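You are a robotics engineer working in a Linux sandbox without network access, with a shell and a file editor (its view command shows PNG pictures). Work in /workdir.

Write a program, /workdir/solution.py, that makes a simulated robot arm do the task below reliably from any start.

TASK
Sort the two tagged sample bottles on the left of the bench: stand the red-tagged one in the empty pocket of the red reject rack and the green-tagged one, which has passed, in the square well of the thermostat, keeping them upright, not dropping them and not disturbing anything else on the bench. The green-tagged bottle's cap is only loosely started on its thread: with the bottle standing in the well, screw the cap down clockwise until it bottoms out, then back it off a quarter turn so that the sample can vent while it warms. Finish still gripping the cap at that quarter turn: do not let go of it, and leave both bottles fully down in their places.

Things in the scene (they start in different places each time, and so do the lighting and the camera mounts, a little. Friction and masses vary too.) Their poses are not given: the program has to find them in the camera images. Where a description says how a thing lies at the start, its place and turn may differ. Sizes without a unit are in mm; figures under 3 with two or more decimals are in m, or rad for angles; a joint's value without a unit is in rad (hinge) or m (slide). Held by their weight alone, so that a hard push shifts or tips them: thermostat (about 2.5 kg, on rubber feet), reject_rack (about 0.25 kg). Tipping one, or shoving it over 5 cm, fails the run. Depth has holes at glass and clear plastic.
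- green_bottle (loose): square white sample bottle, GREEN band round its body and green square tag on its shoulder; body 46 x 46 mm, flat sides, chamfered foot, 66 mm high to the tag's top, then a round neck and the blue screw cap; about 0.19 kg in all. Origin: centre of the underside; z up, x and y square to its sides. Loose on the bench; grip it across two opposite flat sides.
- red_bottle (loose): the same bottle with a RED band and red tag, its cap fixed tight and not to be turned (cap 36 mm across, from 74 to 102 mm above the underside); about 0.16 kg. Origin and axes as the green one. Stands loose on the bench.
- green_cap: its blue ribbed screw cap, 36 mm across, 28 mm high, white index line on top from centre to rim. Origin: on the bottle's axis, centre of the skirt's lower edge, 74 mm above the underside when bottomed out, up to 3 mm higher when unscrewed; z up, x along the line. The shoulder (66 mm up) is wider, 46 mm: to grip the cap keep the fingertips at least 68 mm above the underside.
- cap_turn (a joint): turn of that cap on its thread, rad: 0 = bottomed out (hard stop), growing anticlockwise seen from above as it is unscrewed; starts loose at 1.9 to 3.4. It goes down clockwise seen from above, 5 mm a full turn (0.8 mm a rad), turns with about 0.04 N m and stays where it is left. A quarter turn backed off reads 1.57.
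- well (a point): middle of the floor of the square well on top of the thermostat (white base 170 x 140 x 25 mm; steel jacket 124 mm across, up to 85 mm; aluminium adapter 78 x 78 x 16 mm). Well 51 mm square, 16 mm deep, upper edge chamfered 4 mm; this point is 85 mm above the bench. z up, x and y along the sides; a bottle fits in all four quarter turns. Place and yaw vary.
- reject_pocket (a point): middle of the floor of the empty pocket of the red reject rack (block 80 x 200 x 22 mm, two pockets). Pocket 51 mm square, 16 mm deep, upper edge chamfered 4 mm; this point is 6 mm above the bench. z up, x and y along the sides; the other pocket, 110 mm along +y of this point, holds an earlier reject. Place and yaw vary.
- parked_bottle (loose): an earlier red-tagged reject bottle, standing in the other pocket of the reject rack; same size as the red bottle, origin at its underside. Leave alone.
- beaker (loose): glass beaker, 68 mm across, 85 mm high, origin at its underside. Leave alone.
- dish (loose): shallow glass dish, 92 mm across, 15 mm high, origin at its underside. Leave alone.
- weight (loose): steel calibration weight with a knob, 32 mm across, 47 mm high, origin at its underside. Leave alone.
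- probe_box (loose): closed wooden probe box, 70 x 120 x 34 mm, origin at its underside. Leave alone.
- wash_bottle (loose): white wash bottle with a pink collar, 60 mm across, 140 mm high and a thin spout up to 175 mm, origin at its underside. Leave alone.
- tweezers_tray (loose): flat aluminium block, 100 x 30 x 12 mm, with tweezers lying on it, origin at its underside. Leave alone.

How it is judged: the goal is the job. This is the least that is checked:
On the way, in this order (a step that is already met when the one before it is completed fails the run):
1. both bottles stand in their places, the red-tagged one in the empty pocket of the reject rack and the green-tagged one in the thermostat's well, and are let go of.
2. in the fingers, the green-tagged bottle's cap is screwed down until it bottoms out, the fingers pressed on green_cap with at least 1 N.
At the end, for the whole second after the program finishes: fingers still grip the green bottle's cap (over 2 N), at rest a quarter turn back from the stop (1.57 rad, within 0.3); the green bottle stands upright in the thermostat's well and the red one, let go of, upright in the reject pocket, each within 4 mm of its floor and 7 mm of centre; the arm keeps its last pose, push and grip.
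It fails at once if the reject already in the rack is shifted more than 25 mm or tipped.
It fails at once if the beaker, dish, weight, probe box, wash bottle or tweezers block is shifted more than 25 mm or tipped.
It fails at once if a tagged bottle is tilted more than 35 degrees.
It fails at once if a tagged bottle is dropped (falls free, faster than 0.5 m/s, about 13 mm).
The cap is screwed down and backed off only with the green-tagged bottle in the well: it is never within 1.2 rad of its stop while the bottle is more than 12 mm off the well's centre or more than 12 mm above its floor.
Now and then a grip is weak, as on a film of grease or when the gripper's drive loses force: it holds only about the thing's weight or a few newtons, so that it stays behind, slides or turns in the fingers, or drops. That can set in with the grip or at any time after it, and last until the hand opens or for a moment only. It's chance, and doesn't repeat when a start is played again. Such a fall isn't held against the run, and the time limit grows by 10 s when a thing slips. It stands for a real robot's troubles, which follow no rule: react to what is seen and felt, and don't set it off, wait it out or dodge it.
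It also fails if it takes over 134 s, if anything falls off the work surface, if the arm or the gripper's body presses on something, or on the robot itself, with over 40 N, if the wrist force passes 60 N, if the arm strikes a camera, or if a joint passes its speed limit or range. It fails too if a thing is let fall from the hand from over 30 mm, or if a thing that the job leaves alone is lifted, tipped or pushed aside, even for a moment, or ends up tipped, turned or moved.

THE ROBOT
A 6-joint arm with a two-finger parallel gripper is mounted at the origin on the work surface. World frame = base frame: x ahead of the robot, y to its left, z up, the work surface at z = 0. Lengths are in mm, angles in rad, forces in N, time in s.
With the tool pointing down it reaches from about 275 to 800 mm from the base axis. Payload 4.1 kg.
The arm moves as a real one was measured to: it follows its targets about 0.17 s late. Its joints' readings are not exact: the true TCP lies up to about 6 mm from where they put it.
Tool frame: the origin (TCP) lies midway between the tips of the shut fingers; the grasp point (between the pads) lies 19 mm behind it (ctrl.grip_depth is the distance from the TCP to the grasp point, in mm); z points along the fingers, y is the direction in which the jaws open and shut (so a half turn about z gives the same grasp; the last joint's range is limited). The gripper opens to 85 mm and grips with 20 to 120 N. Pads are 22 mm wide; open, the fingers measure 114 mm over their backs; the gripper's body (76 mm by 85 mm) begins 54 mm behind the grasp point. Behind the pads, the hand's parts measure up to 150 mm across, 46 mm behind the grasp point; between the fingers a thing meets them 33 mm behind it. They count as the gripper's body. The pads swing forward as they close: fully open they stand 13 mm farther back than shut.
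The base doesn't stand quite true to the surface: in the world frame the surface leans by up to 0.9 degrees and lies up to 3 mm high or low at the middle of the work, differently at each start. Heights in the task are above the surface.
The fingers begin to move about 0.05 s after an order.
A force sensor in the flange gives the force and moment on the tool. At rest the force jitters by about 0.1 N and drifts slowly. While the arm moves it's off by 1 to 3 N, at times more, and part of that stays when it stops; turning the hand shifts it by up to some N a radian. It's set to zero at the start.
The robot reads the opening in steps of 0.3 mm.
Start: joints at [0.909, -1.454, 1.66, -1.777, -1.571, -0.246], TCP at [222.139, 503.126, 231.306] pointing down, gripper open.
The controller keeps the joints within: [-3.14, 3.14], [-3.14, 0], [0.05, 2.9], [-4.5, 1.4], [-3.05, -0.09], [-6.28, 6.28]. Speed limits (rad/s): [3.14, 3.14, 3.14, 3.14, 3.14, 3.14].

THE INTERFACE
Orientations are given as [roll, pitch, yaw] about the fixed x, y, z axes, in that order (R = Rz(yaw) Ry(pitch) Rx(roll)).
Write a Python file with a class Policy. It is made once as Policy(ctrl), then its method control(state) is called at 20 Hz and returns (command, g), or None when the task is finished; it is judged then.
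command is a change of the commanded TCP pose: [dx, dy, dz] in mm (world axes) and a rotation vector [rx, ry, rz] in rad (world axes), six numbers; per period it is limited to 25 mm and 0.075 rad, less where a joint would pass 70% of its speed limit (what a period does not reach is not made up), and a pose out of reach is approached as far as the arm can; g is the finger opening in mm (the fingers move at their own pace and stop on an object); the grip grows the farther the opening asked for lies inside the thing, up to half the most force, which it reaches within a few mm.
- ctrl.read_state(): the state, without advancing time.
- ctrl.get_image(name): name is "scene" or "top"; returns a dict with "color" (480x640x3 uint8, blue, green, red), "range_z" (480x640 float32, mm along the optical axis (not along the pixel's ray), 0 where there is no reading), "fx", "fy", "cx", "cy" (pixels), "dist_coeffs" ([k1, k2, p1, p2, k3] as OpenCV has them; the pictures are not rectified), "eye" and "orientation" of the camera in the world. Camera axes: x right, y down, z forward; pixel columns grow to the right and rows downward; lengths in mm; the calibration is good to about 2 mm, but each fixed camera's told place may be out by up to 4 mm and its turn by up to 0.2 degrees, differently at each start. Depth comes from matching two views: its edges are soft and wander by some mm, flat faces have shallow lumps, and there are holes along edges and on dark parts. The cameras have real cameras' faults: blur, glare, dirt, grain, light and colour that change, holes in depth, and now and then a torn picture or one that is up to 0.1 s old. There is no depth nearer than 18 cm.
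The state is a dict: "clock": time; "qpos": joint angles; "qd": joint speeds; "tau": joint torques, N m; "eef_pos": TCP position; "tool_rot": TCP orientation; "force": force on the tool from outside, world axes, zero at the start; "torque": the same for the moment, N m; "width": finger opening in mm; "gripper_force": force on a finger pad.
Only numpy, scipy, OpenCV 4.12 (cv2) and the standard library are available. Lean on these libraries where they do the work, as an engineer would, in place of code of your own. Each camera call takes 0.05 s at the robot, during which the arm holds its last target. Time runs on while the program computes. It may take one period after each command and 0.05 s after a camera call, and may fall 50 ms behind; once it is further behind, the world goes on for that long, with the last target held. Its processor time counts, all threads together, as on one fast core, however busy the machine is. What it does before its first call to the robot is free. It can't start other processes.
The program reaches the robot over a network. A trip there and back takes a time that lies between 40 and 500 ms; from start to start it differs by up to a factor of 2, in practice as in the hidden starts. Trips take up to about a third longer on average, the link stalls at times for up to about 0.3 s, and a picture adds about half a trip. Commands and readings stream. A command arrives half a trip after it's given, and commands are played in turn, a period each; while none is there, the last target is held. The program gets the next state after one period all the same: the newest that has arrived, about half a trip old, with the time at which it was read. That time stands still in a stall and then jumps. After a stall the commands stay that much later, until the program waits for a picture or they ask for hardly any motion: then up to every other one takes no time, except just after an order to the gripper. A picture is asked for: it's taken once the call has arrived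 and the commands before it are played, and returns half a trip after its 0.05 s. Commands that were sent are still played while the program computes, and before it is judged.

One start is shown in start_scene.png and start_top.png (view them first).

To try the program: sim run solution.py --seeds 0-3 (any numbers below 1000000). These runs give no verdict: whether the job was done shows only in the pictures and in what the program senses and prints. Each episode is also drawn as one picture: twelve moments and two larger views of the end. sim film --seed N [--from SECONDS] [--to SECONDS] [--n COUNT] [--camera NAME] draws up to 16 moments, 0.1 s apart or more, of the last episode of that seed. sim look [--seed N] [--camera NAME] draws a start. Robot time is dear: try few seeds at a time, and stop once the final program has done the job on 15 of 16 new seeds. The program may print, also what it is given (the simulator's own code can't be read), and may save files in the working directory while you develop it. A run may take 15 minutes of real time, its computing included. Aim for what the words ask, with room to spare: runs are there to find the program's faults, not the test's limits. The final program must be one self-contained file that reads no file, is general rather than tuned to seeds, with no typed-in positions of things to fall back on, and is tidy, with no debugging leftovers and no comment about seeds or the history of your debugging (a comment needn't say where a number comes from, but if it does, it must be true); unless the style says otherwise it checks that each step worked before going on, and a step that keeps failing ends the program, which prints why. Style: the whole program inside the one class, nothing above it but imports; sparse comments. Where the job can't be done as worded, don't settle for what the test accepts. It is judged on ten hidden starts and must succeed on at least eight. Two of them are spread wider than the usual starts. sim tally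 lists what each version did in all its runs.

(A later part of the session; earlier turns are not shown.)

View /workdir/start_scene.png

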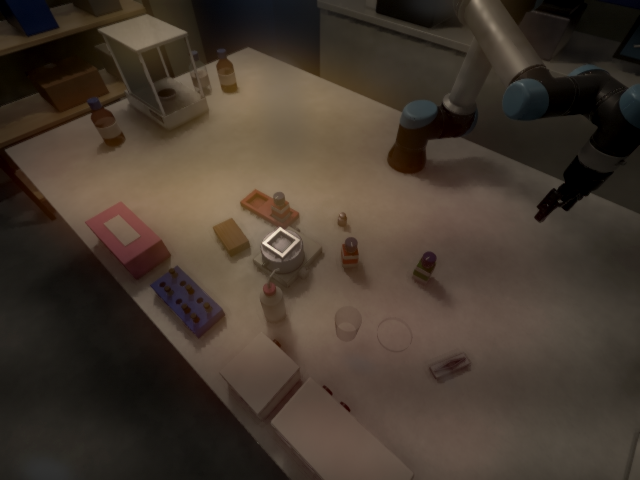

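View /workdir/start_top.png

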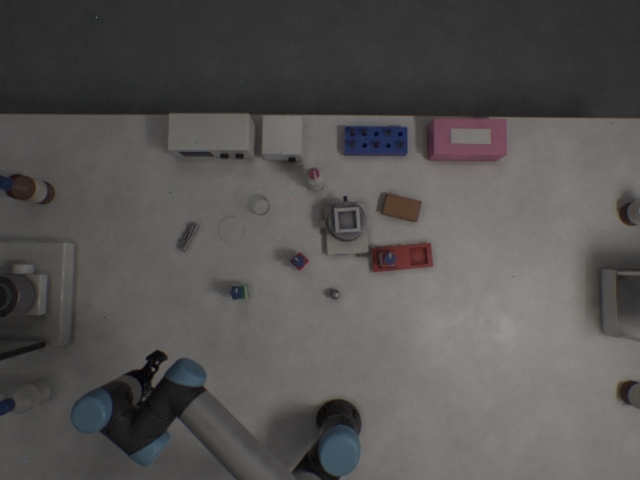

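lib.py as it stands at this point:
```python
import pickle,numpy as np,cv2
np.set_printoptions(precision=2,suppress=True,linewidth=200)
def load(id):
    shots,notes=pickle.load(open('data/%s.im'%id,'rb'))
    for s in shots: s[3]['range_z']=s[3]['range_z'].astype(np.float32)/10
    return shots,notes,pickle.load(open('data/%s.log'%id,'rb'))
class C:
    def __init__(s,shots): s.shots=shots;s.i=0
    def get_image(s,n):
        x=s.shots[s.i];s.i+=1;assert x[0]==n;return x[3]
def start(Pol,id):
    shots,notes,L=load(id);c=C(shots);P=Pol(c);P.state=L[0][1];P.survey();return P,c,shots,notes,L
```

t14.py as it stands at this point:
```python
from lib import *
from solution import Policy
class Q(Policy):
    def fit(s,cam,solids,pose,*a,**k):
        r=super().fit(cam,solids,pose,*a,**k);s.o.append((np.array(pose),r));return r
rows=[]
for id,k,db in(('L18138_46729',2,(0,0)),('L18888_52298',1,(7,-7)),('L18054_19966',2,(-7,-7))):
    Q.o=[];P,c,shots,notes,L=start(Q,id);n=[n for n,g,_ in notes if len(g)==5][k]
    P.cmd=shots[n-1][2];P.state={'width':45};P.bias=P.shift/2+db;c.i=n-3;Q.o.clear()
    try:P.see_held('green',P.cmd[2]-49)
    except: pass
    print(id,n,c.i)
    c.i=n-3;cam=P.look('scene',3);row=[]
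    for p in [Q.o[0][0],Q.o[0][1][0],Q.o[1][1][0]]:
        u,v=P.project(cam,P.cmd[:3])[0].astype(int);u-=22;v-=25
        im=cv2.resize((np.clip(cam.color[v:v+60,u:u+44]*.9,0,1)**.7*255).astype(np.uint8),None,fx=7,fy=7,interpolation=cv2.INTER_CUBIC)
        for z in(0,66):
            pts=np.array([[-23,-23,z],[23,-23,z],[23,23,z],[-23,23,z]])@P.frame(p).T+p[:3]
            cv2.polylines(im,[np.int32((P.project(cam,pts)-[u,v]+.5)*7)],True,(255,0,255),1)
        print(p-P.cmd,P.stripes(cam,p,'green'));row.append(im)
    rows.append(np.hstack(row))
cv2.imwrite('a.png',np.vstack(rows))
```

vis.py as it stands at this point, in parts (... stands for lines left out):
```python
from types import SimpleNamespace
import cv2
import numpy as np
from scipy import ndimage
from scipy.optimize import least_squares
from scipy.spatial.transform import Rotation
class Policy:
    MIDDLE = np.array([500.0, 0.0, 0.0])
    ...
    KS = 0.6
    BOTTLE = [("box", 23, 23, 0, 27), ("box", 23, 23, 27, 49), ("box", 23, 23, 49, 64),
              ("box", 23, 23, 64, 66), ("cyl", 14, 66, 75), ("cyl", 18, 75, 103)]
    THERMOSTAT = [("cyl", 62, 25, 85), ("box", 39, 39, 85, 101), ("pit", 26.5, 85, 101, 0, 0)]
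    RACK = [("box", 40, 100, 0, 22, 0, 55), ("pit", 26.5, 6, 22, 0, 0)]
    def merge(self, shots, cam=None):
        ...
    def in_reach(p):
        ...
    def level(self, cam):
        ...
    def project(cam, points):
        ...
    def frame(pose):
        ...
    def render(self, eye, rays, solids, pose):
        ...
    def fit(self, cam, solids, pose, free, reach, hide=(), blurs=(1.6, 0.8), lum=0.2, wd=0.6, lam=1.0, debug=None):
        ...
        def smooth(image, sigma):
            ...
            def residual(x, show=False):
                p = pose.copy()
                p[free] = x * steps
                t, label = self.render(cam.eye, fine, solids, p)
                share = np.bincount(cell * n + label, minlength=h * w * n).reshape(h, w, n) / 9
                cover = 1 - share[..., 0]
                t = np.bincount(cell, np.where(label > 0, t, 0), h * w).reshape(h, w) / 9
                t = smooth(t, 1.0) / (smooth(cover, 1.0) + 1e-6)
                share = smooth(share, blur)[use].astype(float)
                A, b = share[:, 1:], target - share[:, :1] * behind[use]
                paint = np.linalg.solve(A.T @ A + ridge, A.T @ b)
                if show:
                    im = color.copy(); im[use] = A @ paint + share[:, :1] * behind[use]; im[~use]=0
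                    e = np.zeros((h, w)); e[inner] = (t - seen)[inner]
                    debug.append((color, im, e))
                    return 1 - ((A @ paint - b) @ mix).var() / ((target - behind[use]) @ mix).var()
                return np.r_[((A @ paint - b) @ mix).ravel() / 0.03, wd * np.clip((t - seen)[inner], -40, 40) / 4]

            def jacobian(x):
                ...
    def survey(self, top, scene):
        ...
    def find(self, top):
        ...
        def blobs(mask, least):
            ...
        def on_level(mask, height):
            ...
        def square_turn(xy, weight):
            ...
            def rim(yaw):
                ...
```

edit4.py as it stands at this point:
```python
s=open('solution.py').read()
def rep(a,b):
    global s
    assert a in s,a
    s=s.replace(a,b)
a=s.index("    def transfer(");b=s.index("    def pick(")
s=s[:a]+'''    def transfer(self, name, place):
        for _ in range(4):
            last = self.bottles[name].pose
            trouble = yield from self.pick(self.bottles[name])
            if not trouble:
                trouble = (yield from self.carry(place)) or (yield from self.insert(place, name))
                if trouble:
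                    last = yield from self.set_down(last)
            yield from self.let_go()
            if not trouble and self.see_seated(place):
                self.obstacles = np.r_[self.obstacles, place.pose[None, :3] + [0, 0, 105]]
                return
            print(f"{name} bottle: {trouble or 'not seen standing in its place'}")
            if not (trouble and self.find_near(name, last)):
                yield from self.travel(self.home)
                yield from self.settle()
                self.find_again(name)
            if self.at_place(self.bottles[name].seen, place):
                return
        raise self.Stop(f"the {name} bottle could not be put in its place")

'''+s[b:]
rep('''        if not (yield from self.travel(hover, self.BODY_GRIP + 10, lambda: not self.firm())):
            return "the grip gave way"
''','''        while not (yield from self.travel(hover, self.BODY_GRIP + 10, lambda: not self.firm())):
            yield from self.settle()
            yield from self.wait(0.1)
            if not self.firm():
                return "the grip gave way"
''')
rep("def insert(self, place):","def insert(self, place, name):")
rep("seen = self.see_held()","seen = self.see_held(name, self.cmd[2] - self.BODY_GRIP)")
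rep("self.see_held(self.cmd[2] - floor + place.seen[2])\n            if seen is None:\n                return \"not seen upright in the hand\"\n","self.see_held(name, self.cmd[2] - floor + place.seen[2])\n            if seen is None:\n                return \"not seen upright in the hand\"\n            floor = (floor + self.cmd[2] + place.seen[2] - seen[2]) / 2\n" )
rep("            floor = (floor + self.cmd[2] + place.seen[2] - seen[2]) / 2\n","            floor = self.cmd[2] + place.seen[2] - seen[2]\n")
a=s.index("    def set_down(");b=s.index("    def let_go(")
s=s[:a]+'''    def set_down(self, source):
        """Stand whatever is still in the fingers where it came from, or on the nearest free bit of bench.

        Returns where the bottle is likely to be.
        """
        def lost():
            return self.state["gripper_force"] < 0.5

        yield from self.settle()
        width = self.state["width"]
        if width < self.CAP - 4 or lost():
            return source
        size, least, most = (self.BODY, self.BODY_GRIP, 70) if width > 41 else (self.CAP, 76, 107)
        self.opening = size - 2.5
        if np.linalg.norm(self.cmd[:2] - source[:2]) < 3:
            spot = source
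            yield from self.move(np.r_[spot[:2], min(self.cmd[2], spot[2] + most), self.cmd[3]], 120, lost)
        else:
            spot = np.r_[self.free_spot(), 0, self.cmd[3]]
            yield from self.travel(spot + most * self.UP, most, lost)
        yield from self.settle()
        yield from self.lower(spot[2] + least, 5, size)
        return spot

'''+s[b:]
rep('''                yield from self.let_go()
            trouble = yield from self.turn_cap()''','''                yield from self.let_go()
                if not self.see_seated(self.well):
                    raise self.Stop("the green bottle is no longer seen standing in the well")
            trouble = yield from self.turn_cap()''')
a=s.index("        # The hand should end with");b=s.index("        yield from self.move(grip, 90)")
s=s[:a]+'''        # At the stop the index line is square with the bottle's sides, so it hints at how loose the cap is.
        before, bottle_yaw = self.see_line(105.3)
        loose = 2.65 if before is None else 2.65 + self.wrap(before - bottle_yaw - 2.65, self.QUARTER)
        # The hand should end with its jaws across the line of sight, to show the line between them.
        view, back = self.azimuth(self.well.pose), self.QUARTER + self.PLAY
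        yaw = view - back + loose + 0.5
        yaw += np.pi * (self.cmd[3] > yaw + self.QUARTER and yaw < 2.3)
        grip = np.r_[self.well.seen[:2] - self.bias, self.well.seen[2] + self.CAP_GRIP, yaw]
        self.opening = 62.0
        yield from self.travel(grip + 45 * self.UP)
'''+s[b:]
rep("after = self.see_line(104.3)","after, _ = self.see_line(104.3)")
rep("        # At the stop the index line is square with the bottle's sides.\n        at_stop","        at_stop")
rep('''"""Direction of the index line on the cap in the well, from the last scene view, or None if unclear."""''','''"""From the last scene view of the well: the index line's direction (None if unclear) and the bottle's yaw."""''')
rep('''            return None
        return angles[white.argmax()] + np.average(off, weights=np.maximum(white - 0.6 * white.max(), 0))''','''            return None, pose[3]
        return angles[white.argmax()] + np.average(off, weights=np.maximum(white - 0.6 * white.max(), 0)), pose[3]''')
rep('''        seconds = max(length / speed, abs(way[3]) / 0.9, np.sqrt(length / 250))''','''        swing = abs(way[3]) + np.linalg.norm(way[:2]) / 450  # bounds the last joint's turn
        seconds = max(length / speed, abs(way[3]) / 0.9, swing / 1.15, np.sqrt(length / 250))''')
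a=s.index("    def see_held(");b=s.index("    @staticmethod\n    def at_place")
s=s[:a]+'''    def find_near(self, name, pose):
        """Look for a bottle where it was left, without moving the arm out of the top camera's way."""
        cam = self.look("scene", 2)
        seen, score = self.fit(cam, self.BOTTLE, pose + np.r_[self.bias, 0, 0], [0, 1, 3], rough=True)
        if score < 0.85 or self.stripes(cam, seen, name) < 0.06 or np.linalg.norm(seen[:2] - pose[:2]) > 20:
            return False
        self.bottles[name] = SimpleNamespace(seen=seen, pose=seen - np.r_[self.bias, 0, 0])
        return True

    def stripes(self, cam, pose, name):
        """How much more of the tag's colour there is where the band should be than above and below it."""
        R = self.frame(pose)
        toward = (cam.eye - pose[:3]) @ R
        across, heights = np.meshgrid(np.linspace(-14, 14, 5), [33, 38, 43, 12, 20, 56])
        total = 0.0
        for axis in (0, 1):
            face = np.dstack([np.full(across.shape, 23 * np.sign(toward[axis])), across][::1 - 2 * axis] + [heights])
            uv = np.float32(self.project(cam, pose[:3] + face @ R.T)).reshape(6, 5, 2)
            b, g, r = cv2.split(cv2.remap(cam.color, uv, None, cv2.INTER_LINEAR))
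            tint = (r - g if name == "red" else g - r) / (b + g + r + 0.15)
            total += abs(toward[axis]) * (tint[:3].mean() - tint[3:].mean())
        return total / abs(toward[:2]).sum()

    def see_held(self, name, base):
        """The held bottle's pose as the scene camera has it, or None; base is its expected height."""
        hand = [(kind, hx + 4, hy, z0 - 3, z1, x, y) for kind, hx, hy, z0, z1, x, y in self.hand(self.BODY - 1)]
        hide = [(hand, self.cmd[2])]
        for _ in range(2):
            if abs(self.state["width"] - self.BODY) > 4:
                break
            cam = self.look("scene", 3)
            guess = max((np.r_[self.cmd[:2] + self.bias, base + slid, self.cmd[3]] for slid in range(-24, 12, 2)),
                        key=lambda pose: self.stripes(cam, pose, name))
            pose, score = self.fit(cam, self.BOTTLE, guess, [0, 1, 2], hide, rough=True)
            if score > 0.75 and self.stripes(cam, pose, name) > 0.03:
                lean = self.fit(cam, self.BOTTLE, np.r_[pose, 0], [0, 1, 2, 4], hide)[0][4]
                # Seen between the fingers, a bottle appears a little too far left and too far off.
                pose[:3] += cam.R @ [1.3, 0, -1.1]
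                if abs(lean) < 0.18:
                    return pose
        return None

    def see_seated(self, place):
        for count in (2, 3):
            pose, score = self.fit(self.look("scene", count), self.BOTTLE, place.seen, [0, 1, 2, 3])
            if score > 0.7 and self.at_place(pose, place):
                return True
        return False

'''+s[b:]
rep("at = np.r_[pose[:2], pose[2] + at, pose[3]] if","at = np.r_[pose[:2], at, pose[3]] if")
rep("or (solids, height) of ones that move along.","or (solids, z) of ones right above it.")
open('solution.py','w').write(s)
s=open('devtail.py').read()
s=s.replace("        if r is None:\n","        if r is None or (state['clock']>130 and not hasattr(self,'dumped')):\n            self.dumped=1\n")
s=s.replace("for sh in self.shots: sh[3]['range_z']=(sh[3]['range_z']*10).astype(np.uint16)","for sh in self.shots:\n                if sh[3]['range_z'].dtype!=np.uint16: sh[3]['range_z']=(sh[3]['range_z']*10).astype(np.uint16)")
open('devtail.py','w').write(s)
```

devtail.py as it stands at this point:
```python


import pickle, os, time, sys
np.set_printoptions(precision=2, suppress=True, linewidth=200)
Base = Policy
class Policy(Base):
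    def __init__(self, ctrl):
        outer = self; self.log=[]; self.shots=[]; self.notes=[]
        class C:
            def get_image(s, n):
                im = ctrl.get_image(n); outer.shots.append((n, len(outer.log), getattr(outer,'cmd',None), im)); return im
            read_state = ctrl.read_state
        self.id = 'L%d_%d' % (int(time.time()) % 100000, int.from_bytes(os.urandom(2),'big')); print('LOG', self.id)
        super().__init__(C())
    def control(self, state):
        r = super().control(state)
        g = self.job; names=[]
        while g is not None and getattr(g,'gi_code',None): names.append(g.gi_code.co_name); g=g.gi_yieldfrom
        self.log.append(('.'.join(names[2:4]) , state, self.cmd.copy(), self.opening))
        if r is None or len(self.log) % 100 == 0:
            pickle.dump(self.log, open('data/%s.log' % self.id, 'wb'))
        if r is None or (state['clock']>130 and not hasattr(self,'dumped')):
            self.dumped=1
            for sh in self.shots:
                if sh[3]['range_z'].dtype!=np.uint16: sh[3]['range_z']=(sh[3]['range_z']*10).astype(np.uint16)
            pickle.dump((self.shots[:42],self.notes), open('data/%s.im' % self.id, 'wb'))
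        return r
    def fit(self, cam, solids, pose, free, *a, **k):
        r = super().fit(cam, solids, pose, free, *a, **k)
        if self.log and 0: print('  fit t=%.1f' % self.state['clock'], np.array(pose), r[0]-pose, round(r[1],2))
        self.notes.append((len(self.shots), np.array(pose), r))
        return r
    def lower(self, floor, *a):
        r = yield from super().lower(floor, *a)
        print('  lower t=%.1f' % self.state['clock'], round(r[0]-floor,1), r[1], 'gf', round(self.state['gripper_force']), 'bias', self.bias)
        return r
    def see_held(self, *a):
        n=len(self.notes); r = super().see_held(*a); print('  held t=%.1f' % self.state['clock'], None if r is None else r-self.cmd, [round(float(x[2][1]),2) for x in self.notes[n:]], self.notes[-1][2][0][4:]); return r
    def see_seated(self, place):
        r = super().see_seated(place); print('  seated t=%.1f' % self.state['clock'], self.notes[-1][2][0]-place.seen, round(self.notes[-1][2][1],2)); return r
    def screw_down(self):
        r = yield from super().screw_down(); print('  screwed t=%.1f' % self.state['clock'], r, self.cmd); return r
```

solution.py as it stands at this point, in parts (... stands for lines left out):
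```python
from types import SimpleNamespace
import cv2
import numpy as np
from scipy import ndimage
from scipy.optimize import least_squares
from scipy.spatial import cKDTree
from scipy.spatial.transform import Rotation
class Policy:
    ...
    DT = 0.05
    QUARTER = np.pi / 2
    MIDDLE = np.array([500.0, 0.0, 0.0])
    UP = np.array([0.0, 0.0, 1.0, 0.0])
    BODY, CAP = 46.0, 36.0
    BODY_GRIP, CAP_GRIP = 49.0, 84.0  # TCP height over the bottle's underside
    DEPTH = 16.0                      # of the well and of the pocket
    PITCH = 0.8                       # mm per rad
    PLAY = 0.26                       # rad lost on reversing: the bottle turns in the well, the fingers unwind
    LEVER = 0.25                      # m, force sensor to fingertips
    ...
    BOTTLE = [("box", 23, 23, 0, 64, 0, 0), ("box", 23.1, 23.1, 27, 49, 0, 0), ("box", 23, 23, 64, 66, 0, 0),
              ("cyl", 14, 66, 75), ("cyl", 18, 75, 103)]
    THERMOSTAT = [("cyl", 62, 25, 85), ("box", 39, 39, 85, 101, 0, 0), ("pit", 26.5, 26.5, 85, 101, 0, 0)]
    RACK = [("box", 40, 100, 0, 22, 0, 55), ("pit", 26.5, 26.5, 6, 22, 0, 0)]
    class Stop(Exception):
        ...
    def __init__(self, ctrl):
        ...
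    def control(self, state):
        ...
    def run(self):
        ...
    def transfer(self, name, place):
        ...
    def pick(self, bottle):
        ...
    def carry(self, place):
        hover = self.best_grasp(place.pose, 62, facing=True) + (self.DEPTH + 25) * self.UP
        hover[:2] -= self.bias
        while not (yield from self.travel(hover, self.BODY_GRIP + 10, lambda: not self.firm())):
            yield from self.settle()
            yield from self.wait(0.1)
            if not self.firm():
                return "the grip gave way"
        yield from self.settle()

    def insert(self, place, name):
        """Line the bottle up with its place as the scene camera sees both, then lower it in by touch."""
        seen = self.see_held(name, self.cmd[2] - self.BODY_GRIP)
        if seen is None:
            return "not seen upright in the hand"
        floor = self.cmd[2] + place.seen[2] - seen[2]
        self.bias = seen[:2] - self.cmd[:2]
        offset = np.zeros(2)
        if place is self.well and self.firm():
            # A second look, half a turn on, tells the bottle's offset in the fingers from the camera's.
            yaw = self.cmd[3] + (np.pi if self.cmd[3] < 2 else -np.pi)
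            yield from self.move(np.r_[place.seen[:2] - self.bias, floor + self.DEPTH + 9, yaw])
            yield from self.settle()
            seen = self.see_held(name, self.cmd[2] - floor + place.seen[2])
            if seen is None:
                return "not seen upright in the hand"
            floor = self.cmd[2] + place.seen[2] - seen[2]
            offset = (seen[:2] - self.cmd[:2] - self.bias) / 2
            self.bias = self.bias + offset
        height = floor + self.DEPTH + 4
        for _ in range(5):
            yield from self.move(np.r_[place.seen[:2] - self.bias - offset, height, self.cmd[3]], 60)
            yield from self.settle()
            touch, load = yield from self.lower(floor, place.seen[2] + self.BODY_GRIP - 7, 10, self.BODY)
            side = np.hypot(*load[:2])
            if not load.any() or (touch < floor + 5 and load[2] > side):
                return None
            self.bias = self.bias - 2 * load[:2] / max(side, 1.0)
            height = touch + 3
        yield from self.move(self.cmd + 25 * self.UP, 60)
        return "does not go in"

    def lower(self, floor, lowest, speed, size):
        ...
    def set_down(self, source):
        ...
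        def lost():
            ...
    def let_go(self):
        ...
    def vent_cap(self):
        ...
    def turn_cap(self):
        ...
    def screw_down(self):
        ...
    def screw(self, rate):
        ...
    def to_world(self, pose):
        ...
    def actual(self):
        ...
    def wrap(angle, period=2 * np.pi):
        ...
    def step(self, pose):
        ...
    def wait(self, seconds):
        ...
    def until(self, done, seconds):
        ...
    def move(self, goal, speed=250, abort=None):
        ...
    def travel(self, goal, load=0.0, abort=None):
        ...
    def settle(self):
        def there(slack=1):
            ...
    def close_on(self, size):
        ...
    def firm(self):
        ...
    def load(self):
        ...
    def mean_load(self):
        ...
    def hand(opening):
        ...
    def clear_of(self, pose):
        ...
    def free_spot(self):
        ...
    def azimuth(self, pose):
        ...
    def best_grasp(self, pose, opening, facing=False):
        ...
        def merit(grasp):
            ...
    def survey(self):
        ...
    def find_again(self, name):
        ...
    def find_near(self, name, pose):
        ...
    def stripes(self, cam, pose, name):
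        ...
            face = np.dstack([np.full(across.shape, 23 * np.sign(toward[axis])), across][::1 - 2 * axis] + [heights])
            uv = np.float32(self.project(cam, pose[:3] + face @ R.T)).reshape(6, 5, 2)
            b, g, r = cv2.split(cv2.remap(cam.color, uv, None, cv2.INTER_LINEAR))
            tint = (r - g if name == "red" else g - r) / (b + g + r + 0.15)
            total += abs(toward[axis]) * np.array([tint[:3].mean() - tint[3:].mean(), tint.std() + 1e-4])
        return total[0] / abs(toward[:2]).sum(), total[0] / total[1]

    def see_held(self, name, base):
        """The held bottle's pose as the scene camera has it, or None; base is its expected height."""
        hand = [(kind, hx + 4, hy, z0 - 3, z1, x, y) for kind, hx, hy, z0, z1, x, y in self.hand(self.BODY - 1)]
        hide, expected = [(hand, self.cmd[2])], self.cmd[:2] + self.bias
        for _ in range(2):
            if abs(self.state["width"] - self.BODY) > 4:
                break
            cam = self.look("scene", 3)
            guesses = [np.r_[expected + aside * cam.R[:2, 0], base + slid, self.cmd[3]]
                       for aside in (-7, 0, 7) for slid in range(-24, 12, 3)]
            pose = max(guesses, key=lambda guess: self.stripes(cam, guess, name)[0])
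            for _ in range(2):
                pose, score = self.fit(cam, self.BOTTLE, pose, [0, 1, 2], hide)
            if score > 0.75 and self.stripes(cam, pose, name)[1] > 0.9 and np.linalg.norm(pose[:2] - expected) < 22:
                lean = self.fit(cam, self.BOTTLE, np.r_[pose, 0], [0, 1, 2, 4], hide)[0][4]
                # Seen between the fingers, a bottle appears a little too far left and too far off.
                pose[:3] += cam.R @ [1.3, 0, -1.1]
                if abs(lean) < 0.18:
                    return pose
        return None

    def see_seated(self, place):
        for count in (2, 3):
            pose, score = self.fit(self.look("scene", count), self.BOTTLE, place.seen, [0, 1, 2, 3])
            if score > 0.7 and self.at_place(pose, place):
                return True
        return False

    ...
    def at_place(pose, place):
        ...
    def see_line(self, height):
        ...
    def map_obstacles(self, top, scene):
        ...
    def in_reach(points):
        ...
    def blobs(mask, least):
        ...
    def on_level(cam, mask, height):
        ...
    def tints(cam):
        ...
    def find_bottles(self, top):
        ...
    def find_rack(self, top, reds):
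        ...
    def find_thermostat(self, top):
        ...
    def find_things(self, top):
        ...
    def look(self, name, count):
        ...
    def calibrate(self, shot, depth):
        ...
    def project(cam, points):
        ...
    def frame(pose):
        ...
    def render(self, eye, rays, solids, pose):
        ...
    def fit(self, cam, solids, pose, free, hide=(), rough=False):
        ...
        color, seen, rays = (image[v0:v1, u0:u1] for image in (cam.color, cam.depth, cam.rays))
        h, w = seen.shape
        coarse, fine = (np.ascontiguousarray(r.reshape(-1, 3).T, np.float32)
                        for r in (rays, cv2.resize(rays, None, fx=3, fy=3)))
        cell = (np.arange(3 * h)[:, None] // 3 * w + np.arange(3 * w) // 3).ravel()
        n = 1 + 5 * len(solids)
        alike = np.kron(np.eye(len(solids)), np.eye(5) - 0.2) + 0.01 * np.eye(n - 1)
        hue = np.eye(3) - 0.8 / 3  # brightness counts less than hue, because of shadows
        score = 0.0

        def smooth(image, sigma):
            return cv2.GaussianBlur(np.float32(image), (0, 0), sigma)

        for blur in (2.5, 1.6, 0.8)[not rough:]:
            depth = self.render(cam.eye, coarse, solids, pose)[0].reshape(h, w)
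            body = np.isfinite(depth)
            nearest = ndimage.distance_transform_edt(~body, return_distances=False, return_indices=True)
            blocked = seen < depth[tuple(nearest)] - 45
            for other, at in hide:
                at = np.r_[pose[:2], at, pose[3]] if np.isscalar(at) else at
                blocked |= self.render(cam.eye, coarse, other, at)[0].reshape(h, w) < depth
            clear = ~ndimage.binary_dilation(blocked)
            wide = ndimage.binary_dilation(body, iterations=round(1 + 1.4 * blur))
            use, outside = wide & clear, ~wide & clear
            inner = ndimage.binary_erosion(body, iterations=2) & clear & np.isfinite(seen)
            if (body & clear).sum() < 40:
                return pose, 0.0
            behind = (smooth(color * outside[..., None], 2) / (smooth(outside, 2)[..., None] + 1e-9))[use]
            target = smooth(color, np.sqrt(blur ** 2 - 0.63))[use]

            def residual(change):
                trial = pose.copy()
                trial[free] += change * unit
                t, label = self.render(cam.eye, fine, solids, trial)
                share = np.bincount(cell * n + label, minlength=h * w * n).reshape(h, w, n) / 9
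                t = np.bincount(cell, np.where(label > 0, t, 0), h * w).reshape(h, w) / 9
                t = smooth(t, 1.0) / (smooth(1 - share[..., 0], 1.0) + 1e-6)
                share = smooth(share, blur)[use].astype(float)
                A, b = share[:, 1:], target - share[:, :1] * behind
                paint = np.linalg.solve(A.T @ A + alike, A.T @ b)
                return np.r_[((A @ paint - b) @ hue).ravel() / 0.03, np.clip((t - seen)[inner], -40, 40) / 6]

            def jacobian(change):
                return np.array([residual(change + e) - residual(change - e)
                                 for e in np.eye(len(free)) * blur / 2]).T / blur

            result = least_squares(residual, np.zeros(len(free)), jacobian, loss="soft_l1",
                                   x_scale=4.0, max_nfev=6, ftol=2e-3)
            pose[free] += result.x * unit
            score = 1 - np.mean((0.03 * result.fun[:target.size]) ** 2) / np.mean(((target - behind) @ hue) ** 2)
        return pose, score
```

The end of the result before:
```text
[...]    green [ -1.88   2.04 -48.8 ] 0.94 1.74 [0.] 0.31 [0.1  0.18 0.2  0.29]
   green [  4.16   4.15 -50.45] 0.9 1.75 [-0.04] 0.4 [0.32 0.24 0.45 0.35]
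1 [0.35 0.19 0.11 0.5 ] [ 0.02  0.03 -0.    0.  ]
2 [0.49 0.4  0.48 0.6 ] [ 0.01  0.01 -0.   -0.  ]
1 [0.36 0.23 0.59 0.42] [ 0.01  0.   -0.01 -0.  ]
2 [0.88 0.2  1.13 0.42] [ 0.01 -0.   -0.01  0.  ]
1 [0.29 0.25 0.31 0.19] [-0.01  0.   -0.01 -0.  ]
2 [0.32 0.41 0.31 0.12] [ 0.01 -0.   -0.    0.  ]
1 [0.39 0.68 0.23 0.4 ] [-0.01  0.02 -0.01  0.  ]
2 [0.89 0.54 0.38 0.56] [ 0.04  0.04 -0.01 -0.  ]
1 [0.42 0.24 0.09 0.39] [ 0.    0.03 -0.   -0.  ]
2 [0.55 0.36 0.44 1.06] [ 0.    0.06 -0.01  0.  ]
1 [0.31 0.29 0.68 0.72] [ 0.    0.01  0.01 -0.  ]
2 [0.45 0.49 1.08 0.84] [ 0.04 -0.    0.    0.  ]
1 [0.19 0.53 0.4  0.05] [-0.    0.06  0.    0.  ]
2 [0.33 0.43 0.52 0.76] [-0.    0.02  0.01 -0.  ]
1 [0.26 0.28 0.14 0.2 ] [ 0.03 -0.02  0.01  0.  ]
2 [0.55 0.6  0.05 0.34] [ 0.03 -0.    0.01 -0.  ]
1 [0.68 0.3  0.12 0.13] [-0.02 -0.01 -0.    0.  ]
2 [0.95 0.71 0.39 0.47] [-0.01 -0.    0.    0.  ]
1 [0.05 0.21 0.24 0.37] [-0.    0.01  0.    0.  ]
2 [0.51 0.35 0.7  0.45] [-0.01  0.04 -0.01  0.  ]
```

```bash
cd /workdir; export OMP_NUM_THREADS=1 OPENBLAS_NUM_THREADS=1; cat > t15.py <<'E'
from lib import *
import re
src=open('solution.py').read().replace("            pose[free] += result.x * unit\n","            pose[free] += result.x * unit\n            self.dbg=(color,use,inner,behind,result.fun,u0,v0)\n")
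exec(src)
rows=[]
for id in('L18888_52298','L18148_16323'):
  P,c,shots,notes,L=start(Policy,id);row=[]
  for k in (1,2):
    n=[n for n,g,_ in notes if len(g)==5][k]
    P.cmd=shots[n-1][2];P.state={'width':45};P.bias=P.shift/2;c.i=n-3
    p=P.see_held('green',P.cmd[2]-49);cam=P.cams['scene'];p[:3]-=cam.R@[1.3,0,-1.1];print(p-P.cmd,P.cmd)
    hand = [(kind, hx + 4, hy, z0 - 3, z1, x, y) for kind, hx, hy, z0, z1, x, y in P.hand(45)]
    P.fit(cam,P.BOTTLE,p,[0,1,2],[(hand,P.cmd[2])]);color,use,inner,behind,f,u0,v0=P.dbg
    a=np.clip(color*.8,0,1)**.7*255;b=a*use[...,None];d=np.zeros(use.shape);d[inner]=f[use.sum()*3:]*6
    ims=[]
    for im in(a,b,np.dstack([128+d*12]*3)):
        im=cv2.resize(im.clip(0,255).astype(np.uint8),None,fx=7,fy=7,interpolation=0)
        for z in(0,66):
            pts=np.array([[-23,-23,z],[23,-23,z],[23,23,z],[-23,23,z]])@P.frame(p).T+p[:3]
            cv2.polylines(im,[np.int32((P.project(cam,pts)-[u0,v0]+.5)*7)],True,(255,0,255),1)
        T=np.zeros((450,300,3),np.uint8);im=im[:450,:300];T[:im.shape[0],:im.shape[1]]=im;row.append(T)
  rows.append(np.hstack(row))
cv2.imwrite('a.png',np.vstack(rows))
E
python3 t15.py
```

View /workdir/a.png

```text
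[ -1.57   0.6  -49.66   0.  ] [486.91  18.12 175.    -2.  ]
[  4.46   2.71 -51.31   0.  ] [487.2   18.78 158.74   1.14]
[  0.66  -0.16 -53.07   0.  ] [671.47  57.56 175.     1.12]
[  2.31   1.55 -53.45   0.  ] [672.06  59.19 161.27   4.26]
```

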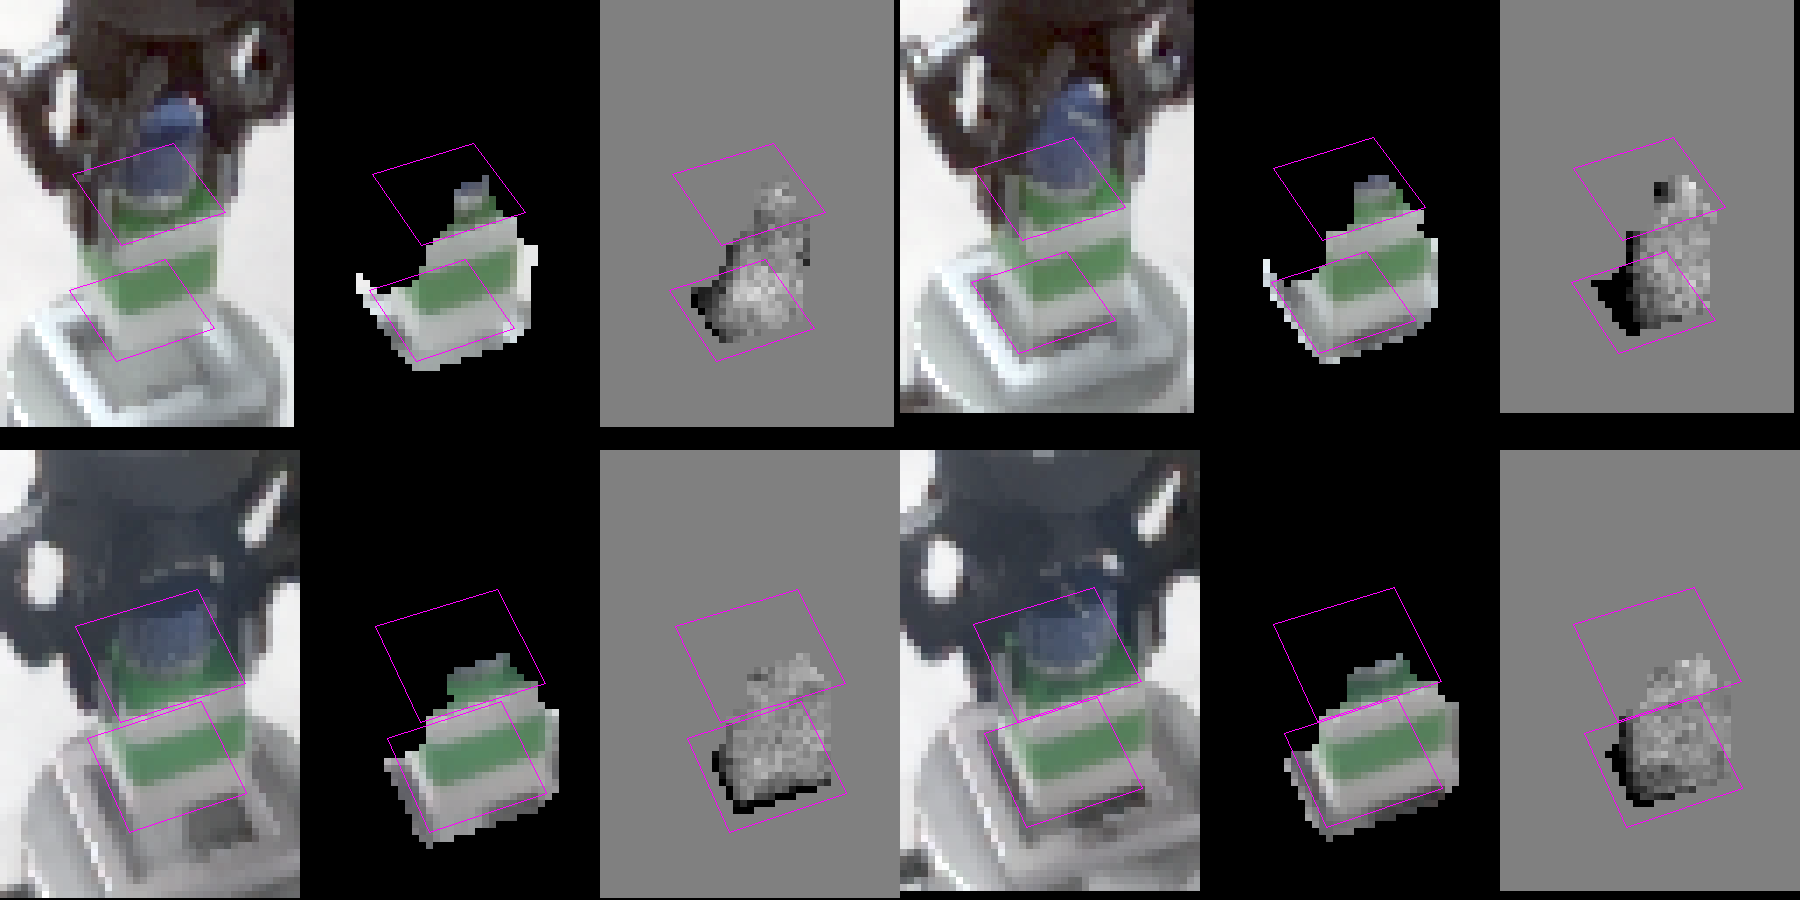

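```bash
cd /workdir; export OMP_NUM_THREADS=1 OPENBLAS_NUM_THREADS=1; cat > t16.py <<'E'
from lib import *
import glob,sys
src=open('solution.py').read().replace("np.eye(3) - 0.8 / 3","np.eye(3) - (1-self.LUM) / 3").replace("-40, 40) / 6","-40, 40) / self.DW")
exec(src);Policy.LUM=.2;Policy.DW=6
D=[]
for f in sorted(glob.glob('data/L1[78]*.im')):
    if '18820' in f: continue
    P,c,shots,notes,L=start(Policy,f[5:-3]);groups=[]
    for i,s in enumerate(shots):
        if groups and groups[-1][1]==s[1] and groups[-1][2]==s[0]: groups[-1][3]+=1
        else: groups.append([i,s[1],s[0],1])
    for pl in(P.pocket,P.well):
        g=[x for x in groups if x[2]=='scene' and x[0]>5 and np.linalg.norm(shots[x[0]][2][:2]-pl.pose[:2])<30]
        w=lambda x:L[x[1]-1][1]['width']
        js=[j for j,x in enumerate(g) if w(x)>55 and j and w(g[j-1])<50 and shots[x[0]][2][2]>pl.pose[2]+130]
        if not js: continue
        j=js[0];c.i=g[j][0];st=P.look('scene',min(3,g[j][3]));cs=shots[g[j][0]][2]-[0,0,95 if 'L17' in f else 115,0]
        p=P.fit(st,P.BOTTLE,pl.seen,[0,1,3])[0]
        c.i=g[j-1][0];held=P.look('scene',min(3,g[j-1][3]));ch=shots[g[j-1][0]][2]
        D.append((P,held,ch,np.r_[p[:3]+(ch-cs)[:3],ch[3]]))
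old=[(k,hx+4,hy,z0-3,z1,x,y) for k,hx,hy,z0,z1,x,y in Policy.hand(45)]
def tight(m): return [("box",11+m,5,2-m,35,0,s*27.5) for s in(-1,1)]+[("box",16+m,18,28,110,0,s*36) for s in(-1,1)]+[("box",40,45,70,250,0,0)]
V=[('old',old,.2,6),('t2',tight(2),.2,6),('t0',tight(0),.2,6),('old',old,.07,6),('t2',tight(2),.07,6),('t2',tight(2),.07,12),('t2',tight(2),.2,3),('t2',tight(2),.02,6)]
for name,hand,Policy.LUM,Policy.DW in V[int(sys.argv[1])::4]:
    E=[]
    for P,cam,ch,truth in D:
        p=truth+[2,-2,0,0]
        for _ in range(2):p,s=P.fit(cam,P.BOTTLE,p,[0,1,2],[(hand,ch[2])])
        E.append(np.r_[(p-truth)[:3]@cam.R,s])
    E=np.array(E);print(name,Policy.LUM,Policy.DW,len(E),'mean',E.mean(0),'sd',E.std(0),'minscore',E[:,3].min().round(2),'\n  ',E[:,0].round(1))
E
for i in 0 1 2 3; do python3 t16.py $i > o$i & done; wait; cat o0 o1 o2 o3
```

```text
Traceback (most recent call last):
  File "/workdir/t16.py", line 13, in <module>
    g=[x for x in groups if x[2]=='scene' and x[0]>5 and np.linalg.norm(shots[x[0]][2][:2]-pl.pose[:2])<30]
                                                                        ~~~~~~~~~~~~~~^^^^
TypeError: 'NoneType' object is not subscriptable
Traceback (most recent call last):
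  File "/workdir/t16.py", line 13, in <module>
    g=[x for x in groups if x[2]=='scene' and x[0]>5 and np.linalg.norm(shots[x[0]][2][:2]-pl.pose[:2])<30]
                                                                        ~~~~~~~~~~~~~~^^^^
TypeError: 'NoneType' object is not subscriptable
Traceback (most recent call last):
  File "/workdir/t16.py", line 13, in <module>
    g=[x for x in groups if x[2]=='scene' and x[0]>5 and np.linalg.norm(shots[x[0]][2][:2]-pl.pose[:2])<30]
                                                                        ~~~~~~~~~~~~~~^^^^
TypeError: 'NoneType' object is not subscriptable
Traceback (most recent call last):
  File "/workdir/t16.py", line 13, in <module>
    g=[x for x in groups if x[2]=='scene' and x[0]>5 and np.linalg.norm(shots[x[0]][2][:2]-pl.pose[:2])<30]
                                                                        ~~~~~~~~~~~~~~^^^^
TypeError: 'NoneType' object is not subscriptable
```

```bash
cd /workdir; export OMP_NUM_THREADS=1 OPENBLAS_NUM_THREADS=1; sed -i "s/x\[0\]>5 and/shots[x[0]][2] is not None and/; s/;groups=\[\]/;groups=[]\n    if shots[6][2] is None and sys.argv[1]=='0': print('survey repeated',f,c.i)/" t16.py; for i in 0 1 2 3; do python3 t16.py $i > o$i & done; wait; cat o0 o1 o2 o3
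```

```text
survey repeated data/L18721_37822.im 6
old 0.2 6 23 mean [-1.55 -0.18  2.28  0.93] sd [1.3  1.12 1.59 0.02] minscore 0.88 
   [-2.4 -0.2 -2.  -0.3 -1.6 -1.6 -2.2 -1.9 -2.5 -0.9 -0.4  0.7 -1.7 -1.1 -0.2 -0.7 -1.3 -4.3 -1.1 -1.7 -1.3 -1.6 -5.5]
t2 0.07 6 23 mean [-1.   -0.21  2.44  0.93] sd [0.66 1.01 1.5  0.03] minscore 0.87 
   [-2.  -0.4 -2.  -0.7 -1.3 -1.  -1.6 -1.4 -2.  -1.1 -0.6 -0.  -1.4 -1.1  0.3 -0.1 -0.9 -1.5 -0.3 -1.9 -0.6 -1.1 -0.4]
t2 0.2 6 23 mean [-1.27 -0.3   2.24  0.93] sd [0.9  0.99 1.58 0.03] minscore 0.86 
   [-1.8 -0.2 -1.6 -0.5 -1.5 -1.6 -1.9 -1.6 -2.4 -1.  -0.3  0.7 -1.5 -1.1 -0.1 -0.8 -0.9 -3.7 -1.1 -1.9 -0.7 -1.5 -2.4]
t2 0.07 12 23 mean [-1.35 -0.11  2.72  0.93] sd [0.73 1.1  1.74 0.03] minscore 0.87 
   [-2.1 -1.  -2.3 -1.  -1.7 -1.5 -1.8 -1.7 -2.3 -1.  -0.9 -0.1 -1.9 -1.6  0.4  0.1 -1.4 -2.2 -0.5 -2.2 -1.2 -1.7 -1.3]
t0 0.2 6 23 mean [-1.18 -0.31  2.22  0.93] sd [0.71 0.93 1.67 0.03] minscore 0.86 
   [-2.  -0.3 -1.4 -0.6 -1.7 -1.5 -1.9 -1.7 -2.4 -1.  -0.5  0.6 -1.4 -1.2 -0.2 -0.8 -0.8 -2.2 -1.  -1.9 -0.6 -1.1 -1.5]
t2 0.2 3 23 mean [-0.77 -0.44  2.    0.93] sd [0.67 0.95 1.48 0.03] minscore 0.85 
   [-1.4 -0.1 -1.2 -0.2 -1.1 -1.5 -1.8 -1.4 -1.4 -0.9 -0.3  0.7 -1.  -0.5  0.1 -0.6 -0.5 -1.9 -0.1 -1.6 -0.3 -0.5 -0.3]
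old 0.07 6 23 mean [-1.15 -0.11  2.47  0.93] sd [0.63 1.12 1.49 0.03] minscore 0.87 
   [-2.3 -1.1 -2.  -0.5 -1.3 -0.8 -1.4 -1.4 -1.5 -1.2 -0.6 -0.2 -2.  -1.2  0.1 -0.8 -0.9 -2.3 -0.3 -1.7 -1.  -1.2 -0.8]
t2 0.02 6 23 mean [-0.97 -0.18  2.51  0.93] sd [0.72 1.06 1.64 0.04] minscore 0.83 
   [-2.  -1.1 -2.3 -0.6 -1.1 -1.1 -1.3 -1.5 -1.8 -1.2 -0.5  0.  -1.6 -1.   0.3  0.2 -0.8 -1.4  0.  -2.  -0.7 -0.5 -0.1]
```

```bash
cd /workdir; cat > edit7.py <<'E'
s=open('solution.py').read()
def rep(a,b):
    global s
    assert a in s,a
    s=s.replace(a,b)
rep("np.eye(3) - 0.8 / 3","np.eye(3) - 0.9 / 3");rep("-40, 40) / 6","-40, 40) / 4")
rep('''        return [("box", 14, 9, -2, 35, 0, side * (half + 8)) for side in (-1, 1)] + \\
               [("box", 20, 22, 25, 110, 0, side * (half + 14)) for side in (-1, 1)] + \\
               [("box", 40, 45, 70, 250, 0, 0)]''','''        pads = [("box", 13, 5, 0, 35, 0, side * (half + 5)) for side in (-1, 1)]
        links = [("box", 18, 18, 28, 110, 0, side * (half + 14)) for side in (-1, 1)]
        return pads + links + [("box", 40, 45, 70, 250, 0, 0)]''')
a=s.index("    def see_held(");b=s.index("    def see_seated")
s=s[:a]+'''    def see_held(self, name):
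        """The held bottle's pose as the scene camera has it, or None."""
        hide = [(self.hand(self.BODY - 1), self.cmd[2])]
        expected = self.cmd + np.r_[self.bias, -self.BODY_GRIP, 0]
        for _ in range(2):
            cam = self.look("scene", 3)
            guesses = [expected + np.r_[aside * cam.R[:2, 0], -slid, 0]
                       for aside in (-7, 0, 7) for slid in range(-12, 28, 3)]
            pose = max(guesses, key=lambda guess: self.stripes(cam, guess, name)[0])
            for _ in range(2):
                pose, score = self.fit(cam, self.BOTTLE, pose, [0, 1, 2], hide)
            sound = score > 0.7 and self.stripes(cam, pose, name)[1] > 0.9
            if sound and pose[2] < expected[2] - 9:  # it has slid, and may have swung as well
                sound = abs(self.fit(cam, self.BOTTLE, np.r_[pose, 0], [0, 1, 2, 4], hide)[0][4]) < 0.18
            yield from self.wait(0.1)
            if abs(self.state["width"] - self.BODY) > 4:
                break
            if sound and np.linalg.norm((pose - expected)[:2]) < 22:
                # Seen between the fingers, a bottle appears a little too far left and too far off.
                return pose + np.r_[cam.R @ [0.8, 0.3, -2.0], 0]
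        return None

'''+s[b:]
a=s.index("        seen = self.see_held(name, self.cmd[2] - self.BODY");b=s.index("        height = floor + self.DEPTH + 4")
s=s[:a]+'''        seen = yield from self.see_held(name)
        offset = np.zeros(2)
        if seen is not None:
            self.bias = seen[:2] - self.cmd[:2]
            if place is self.well and self.firm():
                # A second look, half a turn on, tells the bottle's offset along the pads from the camera's.
                yaw = self.cmd[3] + (np.pi if self.cmd[3] < 2 else -np.pi)
                yield from self.move(np.r_[place.seen[:2] - self.bias, self.cmd[2], yaw])
                yield from self.settle()
                seen = yield from self.see_held(name)
                if seen is not None:
                    half, along = (seen[:2] - self.cmd[:2] - self.bias) / 2, self.frame(self.cmd)[:2, 0]
                    self.bias, offset = self.bias + half, along * (half @ along)
        if seen is None:
            slid_in = self.state["width"] < self.BODY - 4 and self.see_seated(place)
            return None if slid_in else "not seen upright in the hand"
        floor = self.cmd[2] + place.seen[2] - seen[2]
'''+s[b:]
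rep("(self.DEPTH + 25)","(self.DEPTH + 24)")
open('solution.py','w').write(s)
s=open('devtail.py').read()
s=s.replace("r = super().see_held(*a)","r = yield from super().see_held(*a)")
open('devtail.py','w').write(s)
E
python3 edit7.py; export OMP_NUM_THREADS=1 OPENBLAS_NUM_THREADS=1; rm data/L17*.im; cat solution.py devtail.py > dev.py; sim run dev.py --seeds 12,15,16,20,21,22,23,24 || true
```

```text
seed 12: ran (65.83 s, 3.77 s of it while the program computed)
  peaks (forces smoothed over 0.04 s; joint_speed as a share of its limit): {'wrist_N': 11.89, 'joint_speed': 0.42}
  printed:
    LOG L19707_48519
      held t=15.6 [  1.41   2.29 -48.67   0.  ] [0.89, 0.9] []
      lower t=19.7 1.1 [-0.89  0.94  4.14] gf 14 bias [1.41 2.29]
      seated t=21.6 [-1.08 -1.   -1.2  -0.04] 0.86
      held t=34.1 [  1.19   1.5  -50.07   0.  ] [0.95, 0.95] []
      held t=39.9 [  2.56   3.76 -50.04   0.  ] [0.95, 0.95] []
      lower t=44.5 -0.2 [-1.43  0.52  4.74] gf 20 bias [1.87 2.63]
      seated t=46.4 [-1.41 -1.14 -0.69 -0.04] 0.94
      screwed t=58.9 3.469750698648318 [677.98 -48.89 166.    -0.76]
    cap: seen 1.62 rad off its stop
seed 15: ran (78.21 s, 4.94 s of it while the program computed)
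  peaks (forces smoothed over 0.04 s; joint_speed as a share of its limit): {'wrist_N': 16.6, 'joint_speed': 0.48}
  printed:
    LOG L19707_60533
      held t=21.2 [  0.53   4.04 -51.81   0.  ] [0.9, 0.9] []
      lower t=26.3 -0.5 [-1.01  1.25  5.02] gf 14 bias [0.53 4.04]
      seated t=28.6 [-1.93 -2.09 -1.74 -0.05] 0.84
      held t=42.5 [  0.17   2.88 -51.26   0.  ] [0.95, 0.95] []
      held t=49.1 [ -0.06   4.19 -51.     0.  ] [0.95, 0.95] []
      lower t=54.3 -0.4 [-1.45  0.32  4.54] gf 26 bias [0.06 3.53]
      seated t=56.5 [-1.16 -0.76 -0.9   0.01] 0.92
      screwed t=70.3 3.4947722561686536 [670.22  58.15 165.88  -1.19]
    cap: seen 1.61 rad off its stop
seed 16: ran (66.13 s, 4.86 s of it while the program computed)
  peaks (forces smoothed over 0.04 s; joint_speed as a share of its limit): {'wrist_N': 15.71, 'joint_speed': 0.46}
  printed:
    LOG L19707_63076
      held t=17.6 [ -1.19   9.33 -48.26   0.  ] [0.88, 0.88] []
      lower t=21.8 1.5 [-0.64  1.07  4.84] gf 15 bias [-1.19  9.33]
      seated t=23.7 [ 0.75 -1.31 -2.06 -0.01] 0.74
      held t=36.1 [  0.54   8.06 -48.96   0.  ] [0.94, 0.95] []
      held t=42.4 [ -0.33   4.86 -51.22   0.  ] [0.94, 0.94] []
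      lower t=46.9 0.6 [-0.76  0.37  4.3 ] gf 14 bias [0.11 6.46]
      seated t=49.2 [ 0.03 -1.18 -0.22  0.03] 0.91
      screwed t=59.0 2.505016381972436 [534.06 -62.67 166.74   2.09]
    cap: seen 1.49 rad off its stop
seed 20: ran (95.17 s, 5.86 s of it while the program computed)
  peaks (forces smoothed over 0.04 s; joint_speed as a share of its limit): {'wrist_N': 23.36, 'joint_speed': 0.42}
  printed:
    LOG L19707_12425
      lower t=13.8 -4.4 [-6.95  1.17 27.02] gf 60 bias [0.71 0.61]
    red bottle: the grip gave way
      lower t=23.8 -4.2 [-1.    0.67  4.74] gf 60 bias [0.71 0.61]
    red bottle: the grip gave way
      held t=39.3 [ -0.56   3.28 -47.26   0.  ] [0.91, 0.9] []
      lower t=43.8 1.3 [-1.56  1.83  6.04] gf 14 bias [-0.56  3.28]
      seated t=46.1 [ 1.06 -1.29 -1.84  0.1 ] 0.87
      held t=60.0 [  0.02   1.99 -49.23   0.  ] [0.93, 0.93] []
      held t=66.6 [  0.02  -3.43 -49.98   0.  ] [0.93, 0.93] []
      lower t=71.6 -0.1 [-1.71  0.2   4.54] gf 17 bias [ 0.02 -0.72]
      seated t=73.8 [-0.89 -0.92 -0.83 -0.02] 0.91
      screwed t=87.3 2.9650470185697424 [ 686.78 -122.13  166.26   -0.91]
    cap: seen 1.63 rad off its stop
seed 21: ran (68.31 s, 4.62 s of it while the program computed)
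  peaks (forces smoothed over 0.04 s; joint_speed as a share of its limit): {'wrist_N': 11.84, 'joint_speed': 0.42}
  printed:
    LOG L19787_27540
      held t=17.3 [ -3.88  -2.92 -52.16   0.  ] [0.95, 0.95] []
      lower t=22.2 -1.1 [-1.04  1.21  5.  ] gf 14 bias [-3.88 -2.92]
      seated t=24.0 [ 0.55  0.11 -0.44 -0.05] 0.89
      held t=37.5 [ -1.97  -0.96 -49.6    0.  ] [0.96, 0.96] []
      held t=43.0 [ -1.21   1.67 -50.14   0.  ] [0.96, 0.96] []
      lower t=47.4 0.4 [-0.82  0.64  4.53] gf 14 bias [-1.59  0.36]
      seated t=49.3 [-0.92  0.18  0.56 -0.04] 0.96
      screwed t=61.4 3.0749929012234607 [ 506.74 -152.9   166.31   -0.89]
    cap: seen 1.55 rad off its stop
seed 22: ran (113.82 s, 4.67 s of it while the program computed)
  peaks (forces smoothed over 0.04 s; joint_speed as a share of its limit): {'wrist_N': 59.95, 'joint_speed': 0.47}
  printed:
    LOG L19793_7969
      held t=18.3 [ -3.19   9.8  -49.82   0.  ] [0.94, 0.94] []
      lower t=20.6 16.2 [-1.26  1.56  8.03] gf 14 bias [-3.19  9.8 ]
      lower t=22.9 14.0 [-1.88  1.98 11.16] gf 16 bias [-1.93  8.24]
      lower t=25.1 13.1 [-1.75  1.8   9.08] gf 23 bias [-0.56  6.79]
      lower t=27.1 12.7 [-1.09  1.38  6.06] gf 24 bias [0.84 5.36]
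      lower t=29.3 12.5 [-1.21  1.14  5.39] gf 26 bias [2.08 3.79]
      lower t=38.7 -0.5 [-0.93  0.72  4.43] gf 28 bias [3.54 2.42]
    red bottle: does not go in
      held t=50.4 [ -3.76   3.49 -48.61   0.  ] [0.95, 0.95] []
      lower t=53.0 15.8 [-1.42  1.25  8.22] gf 15 bias [-3.76  3.49]
      lower t=55.2 14.3 [-1.23  1.49  7.11] gf 23 bias [-2.26  2.17]
      lower t=57.4 13.3 [-1.41  1.16  8.19] gf 29 bias [-0.99  0.62]
      lower t=59.5 13.3 [-0.69 -2.14  5.92] gf 28 bias [ 0.56 -0.64]
      lower t=64.0 -0.6 [-1.07  0.97  4.59] gf 27 bias [1.18 1.26]
      seated t=66.2 [-2.74  1.47 -1.56 -0.05] 0.81
      held t=80.9 [ -3.28   7.19 -53.99   0.  ] [0.96, 0.96] []
      held t=87.3 [ -5.28   6.1  -53.98   0.  ] [0.96, 0.96] []
      lower t=92.2 -0.0 [-1.05  0.2   5.06] gf 12 bias [-4.28  6.65]
      seated t=94.3 [-0.25 -1.89 -0.41  0.04] 0.93
      screwed t=106.1 2.66966874420728 [699.25 -68.4  166.55  -0.98]
    cap: seen 1.53 rad off its stop
seed 23: ran (70.17 s, 4.03 s of it while the program computed)
  peaks (forces smoothed over 0.04 s; joint_speed as a share of its limit): {'wrist_N': 13.71, 'joint_speed': 0.42}
  printed:
    LOG L19796_26581
      held t=17.7 [ -3.82   4.68 -49.59   0.  ] [0.93, 0.93] []
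      lower t=22.4 -0.0 [-0.86  0.86  4.99] gf 14 bias [-3.82  4.68]
      seated t=24.5 [-1.31 -3.1  -1.45 -0.05] 0.87
      held t=37.5 [ -2.88   5.12 -48.84   0.  ] [0.95, 0.95] []
      held t=43.8 [ -3.51   3.03 -49.14   0.  ] [0.96, 0.96] []
      lower t=48.3 0.4 [-0.53  0.03  4.94] gf 15 bias [-3.2   4.08]
      seated t=50.4 [-1.15 -1.4  -0.14 -0.02] 0.91
      screwed t=62.9 3.099635500732344 [688.93 -33.16 166.26  -0.9 ]
    cap: seen 1.62 rad off its stop
seed 24: ran (66.75 s, 3.16 s of it while the program computed)
  peaks (forces smoothed over 0.04 s; joint_speed as a share of its limit): {'wrist_N': 13.47, 'joint_speed': 0.42}
  printed:
    LOG L19825_45156
      held t=16.2 [ -0.34  -0.86 -51.47   0.  ] [0.97, 0.97] []
      lower t=21.6 -1.8 [-0.96  1.16  4.04] gf 15 bias [-0.34 -0.86]
      seated t=23.6 [-1.3   0.41 -1.75 -0.08] 0.88
      held t=36.7 [ -1.69   0.68 -50.33   0.  ] [0.96, 0.96] []
      held t=42.3 [ -1.5    5.28 -50.82   0.  ] [0.96, 0.96] []
      lower t=47.5 -1.5 [-0.83  0.33  4.15] gf 15 bias [-1.59  2.98]
      seated t=49.5 [ 0.12 -0.36 -1.03 -0.01] 0.94
      screwed t=59.9 2.73004953515015 [ 526.27 -114.01  166.5     2.19]
    cap: seen 1.64 rad off its stop
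seed 12 drawn, picture: /workdir/pics/film_36_12.png
seed 15 drawn, picture: /workdir/pics/film_36_15.png
seed 16 drawn, picture: /workdir/pics/film_36_16.png
seed 20 drawn, picture: /workdir/pics/film_36_20.png
seed 21 drawn, picture: /workdir/pics/film_36_21.png
seed 22 drawn, picture: /workdir/pics/film_36_22.png
seed 23 drawn, picture: /workdir/pics/film_36_23.png
seed 24 drawn, picture: /workdir/pics/film_36_24.png
8 run
```

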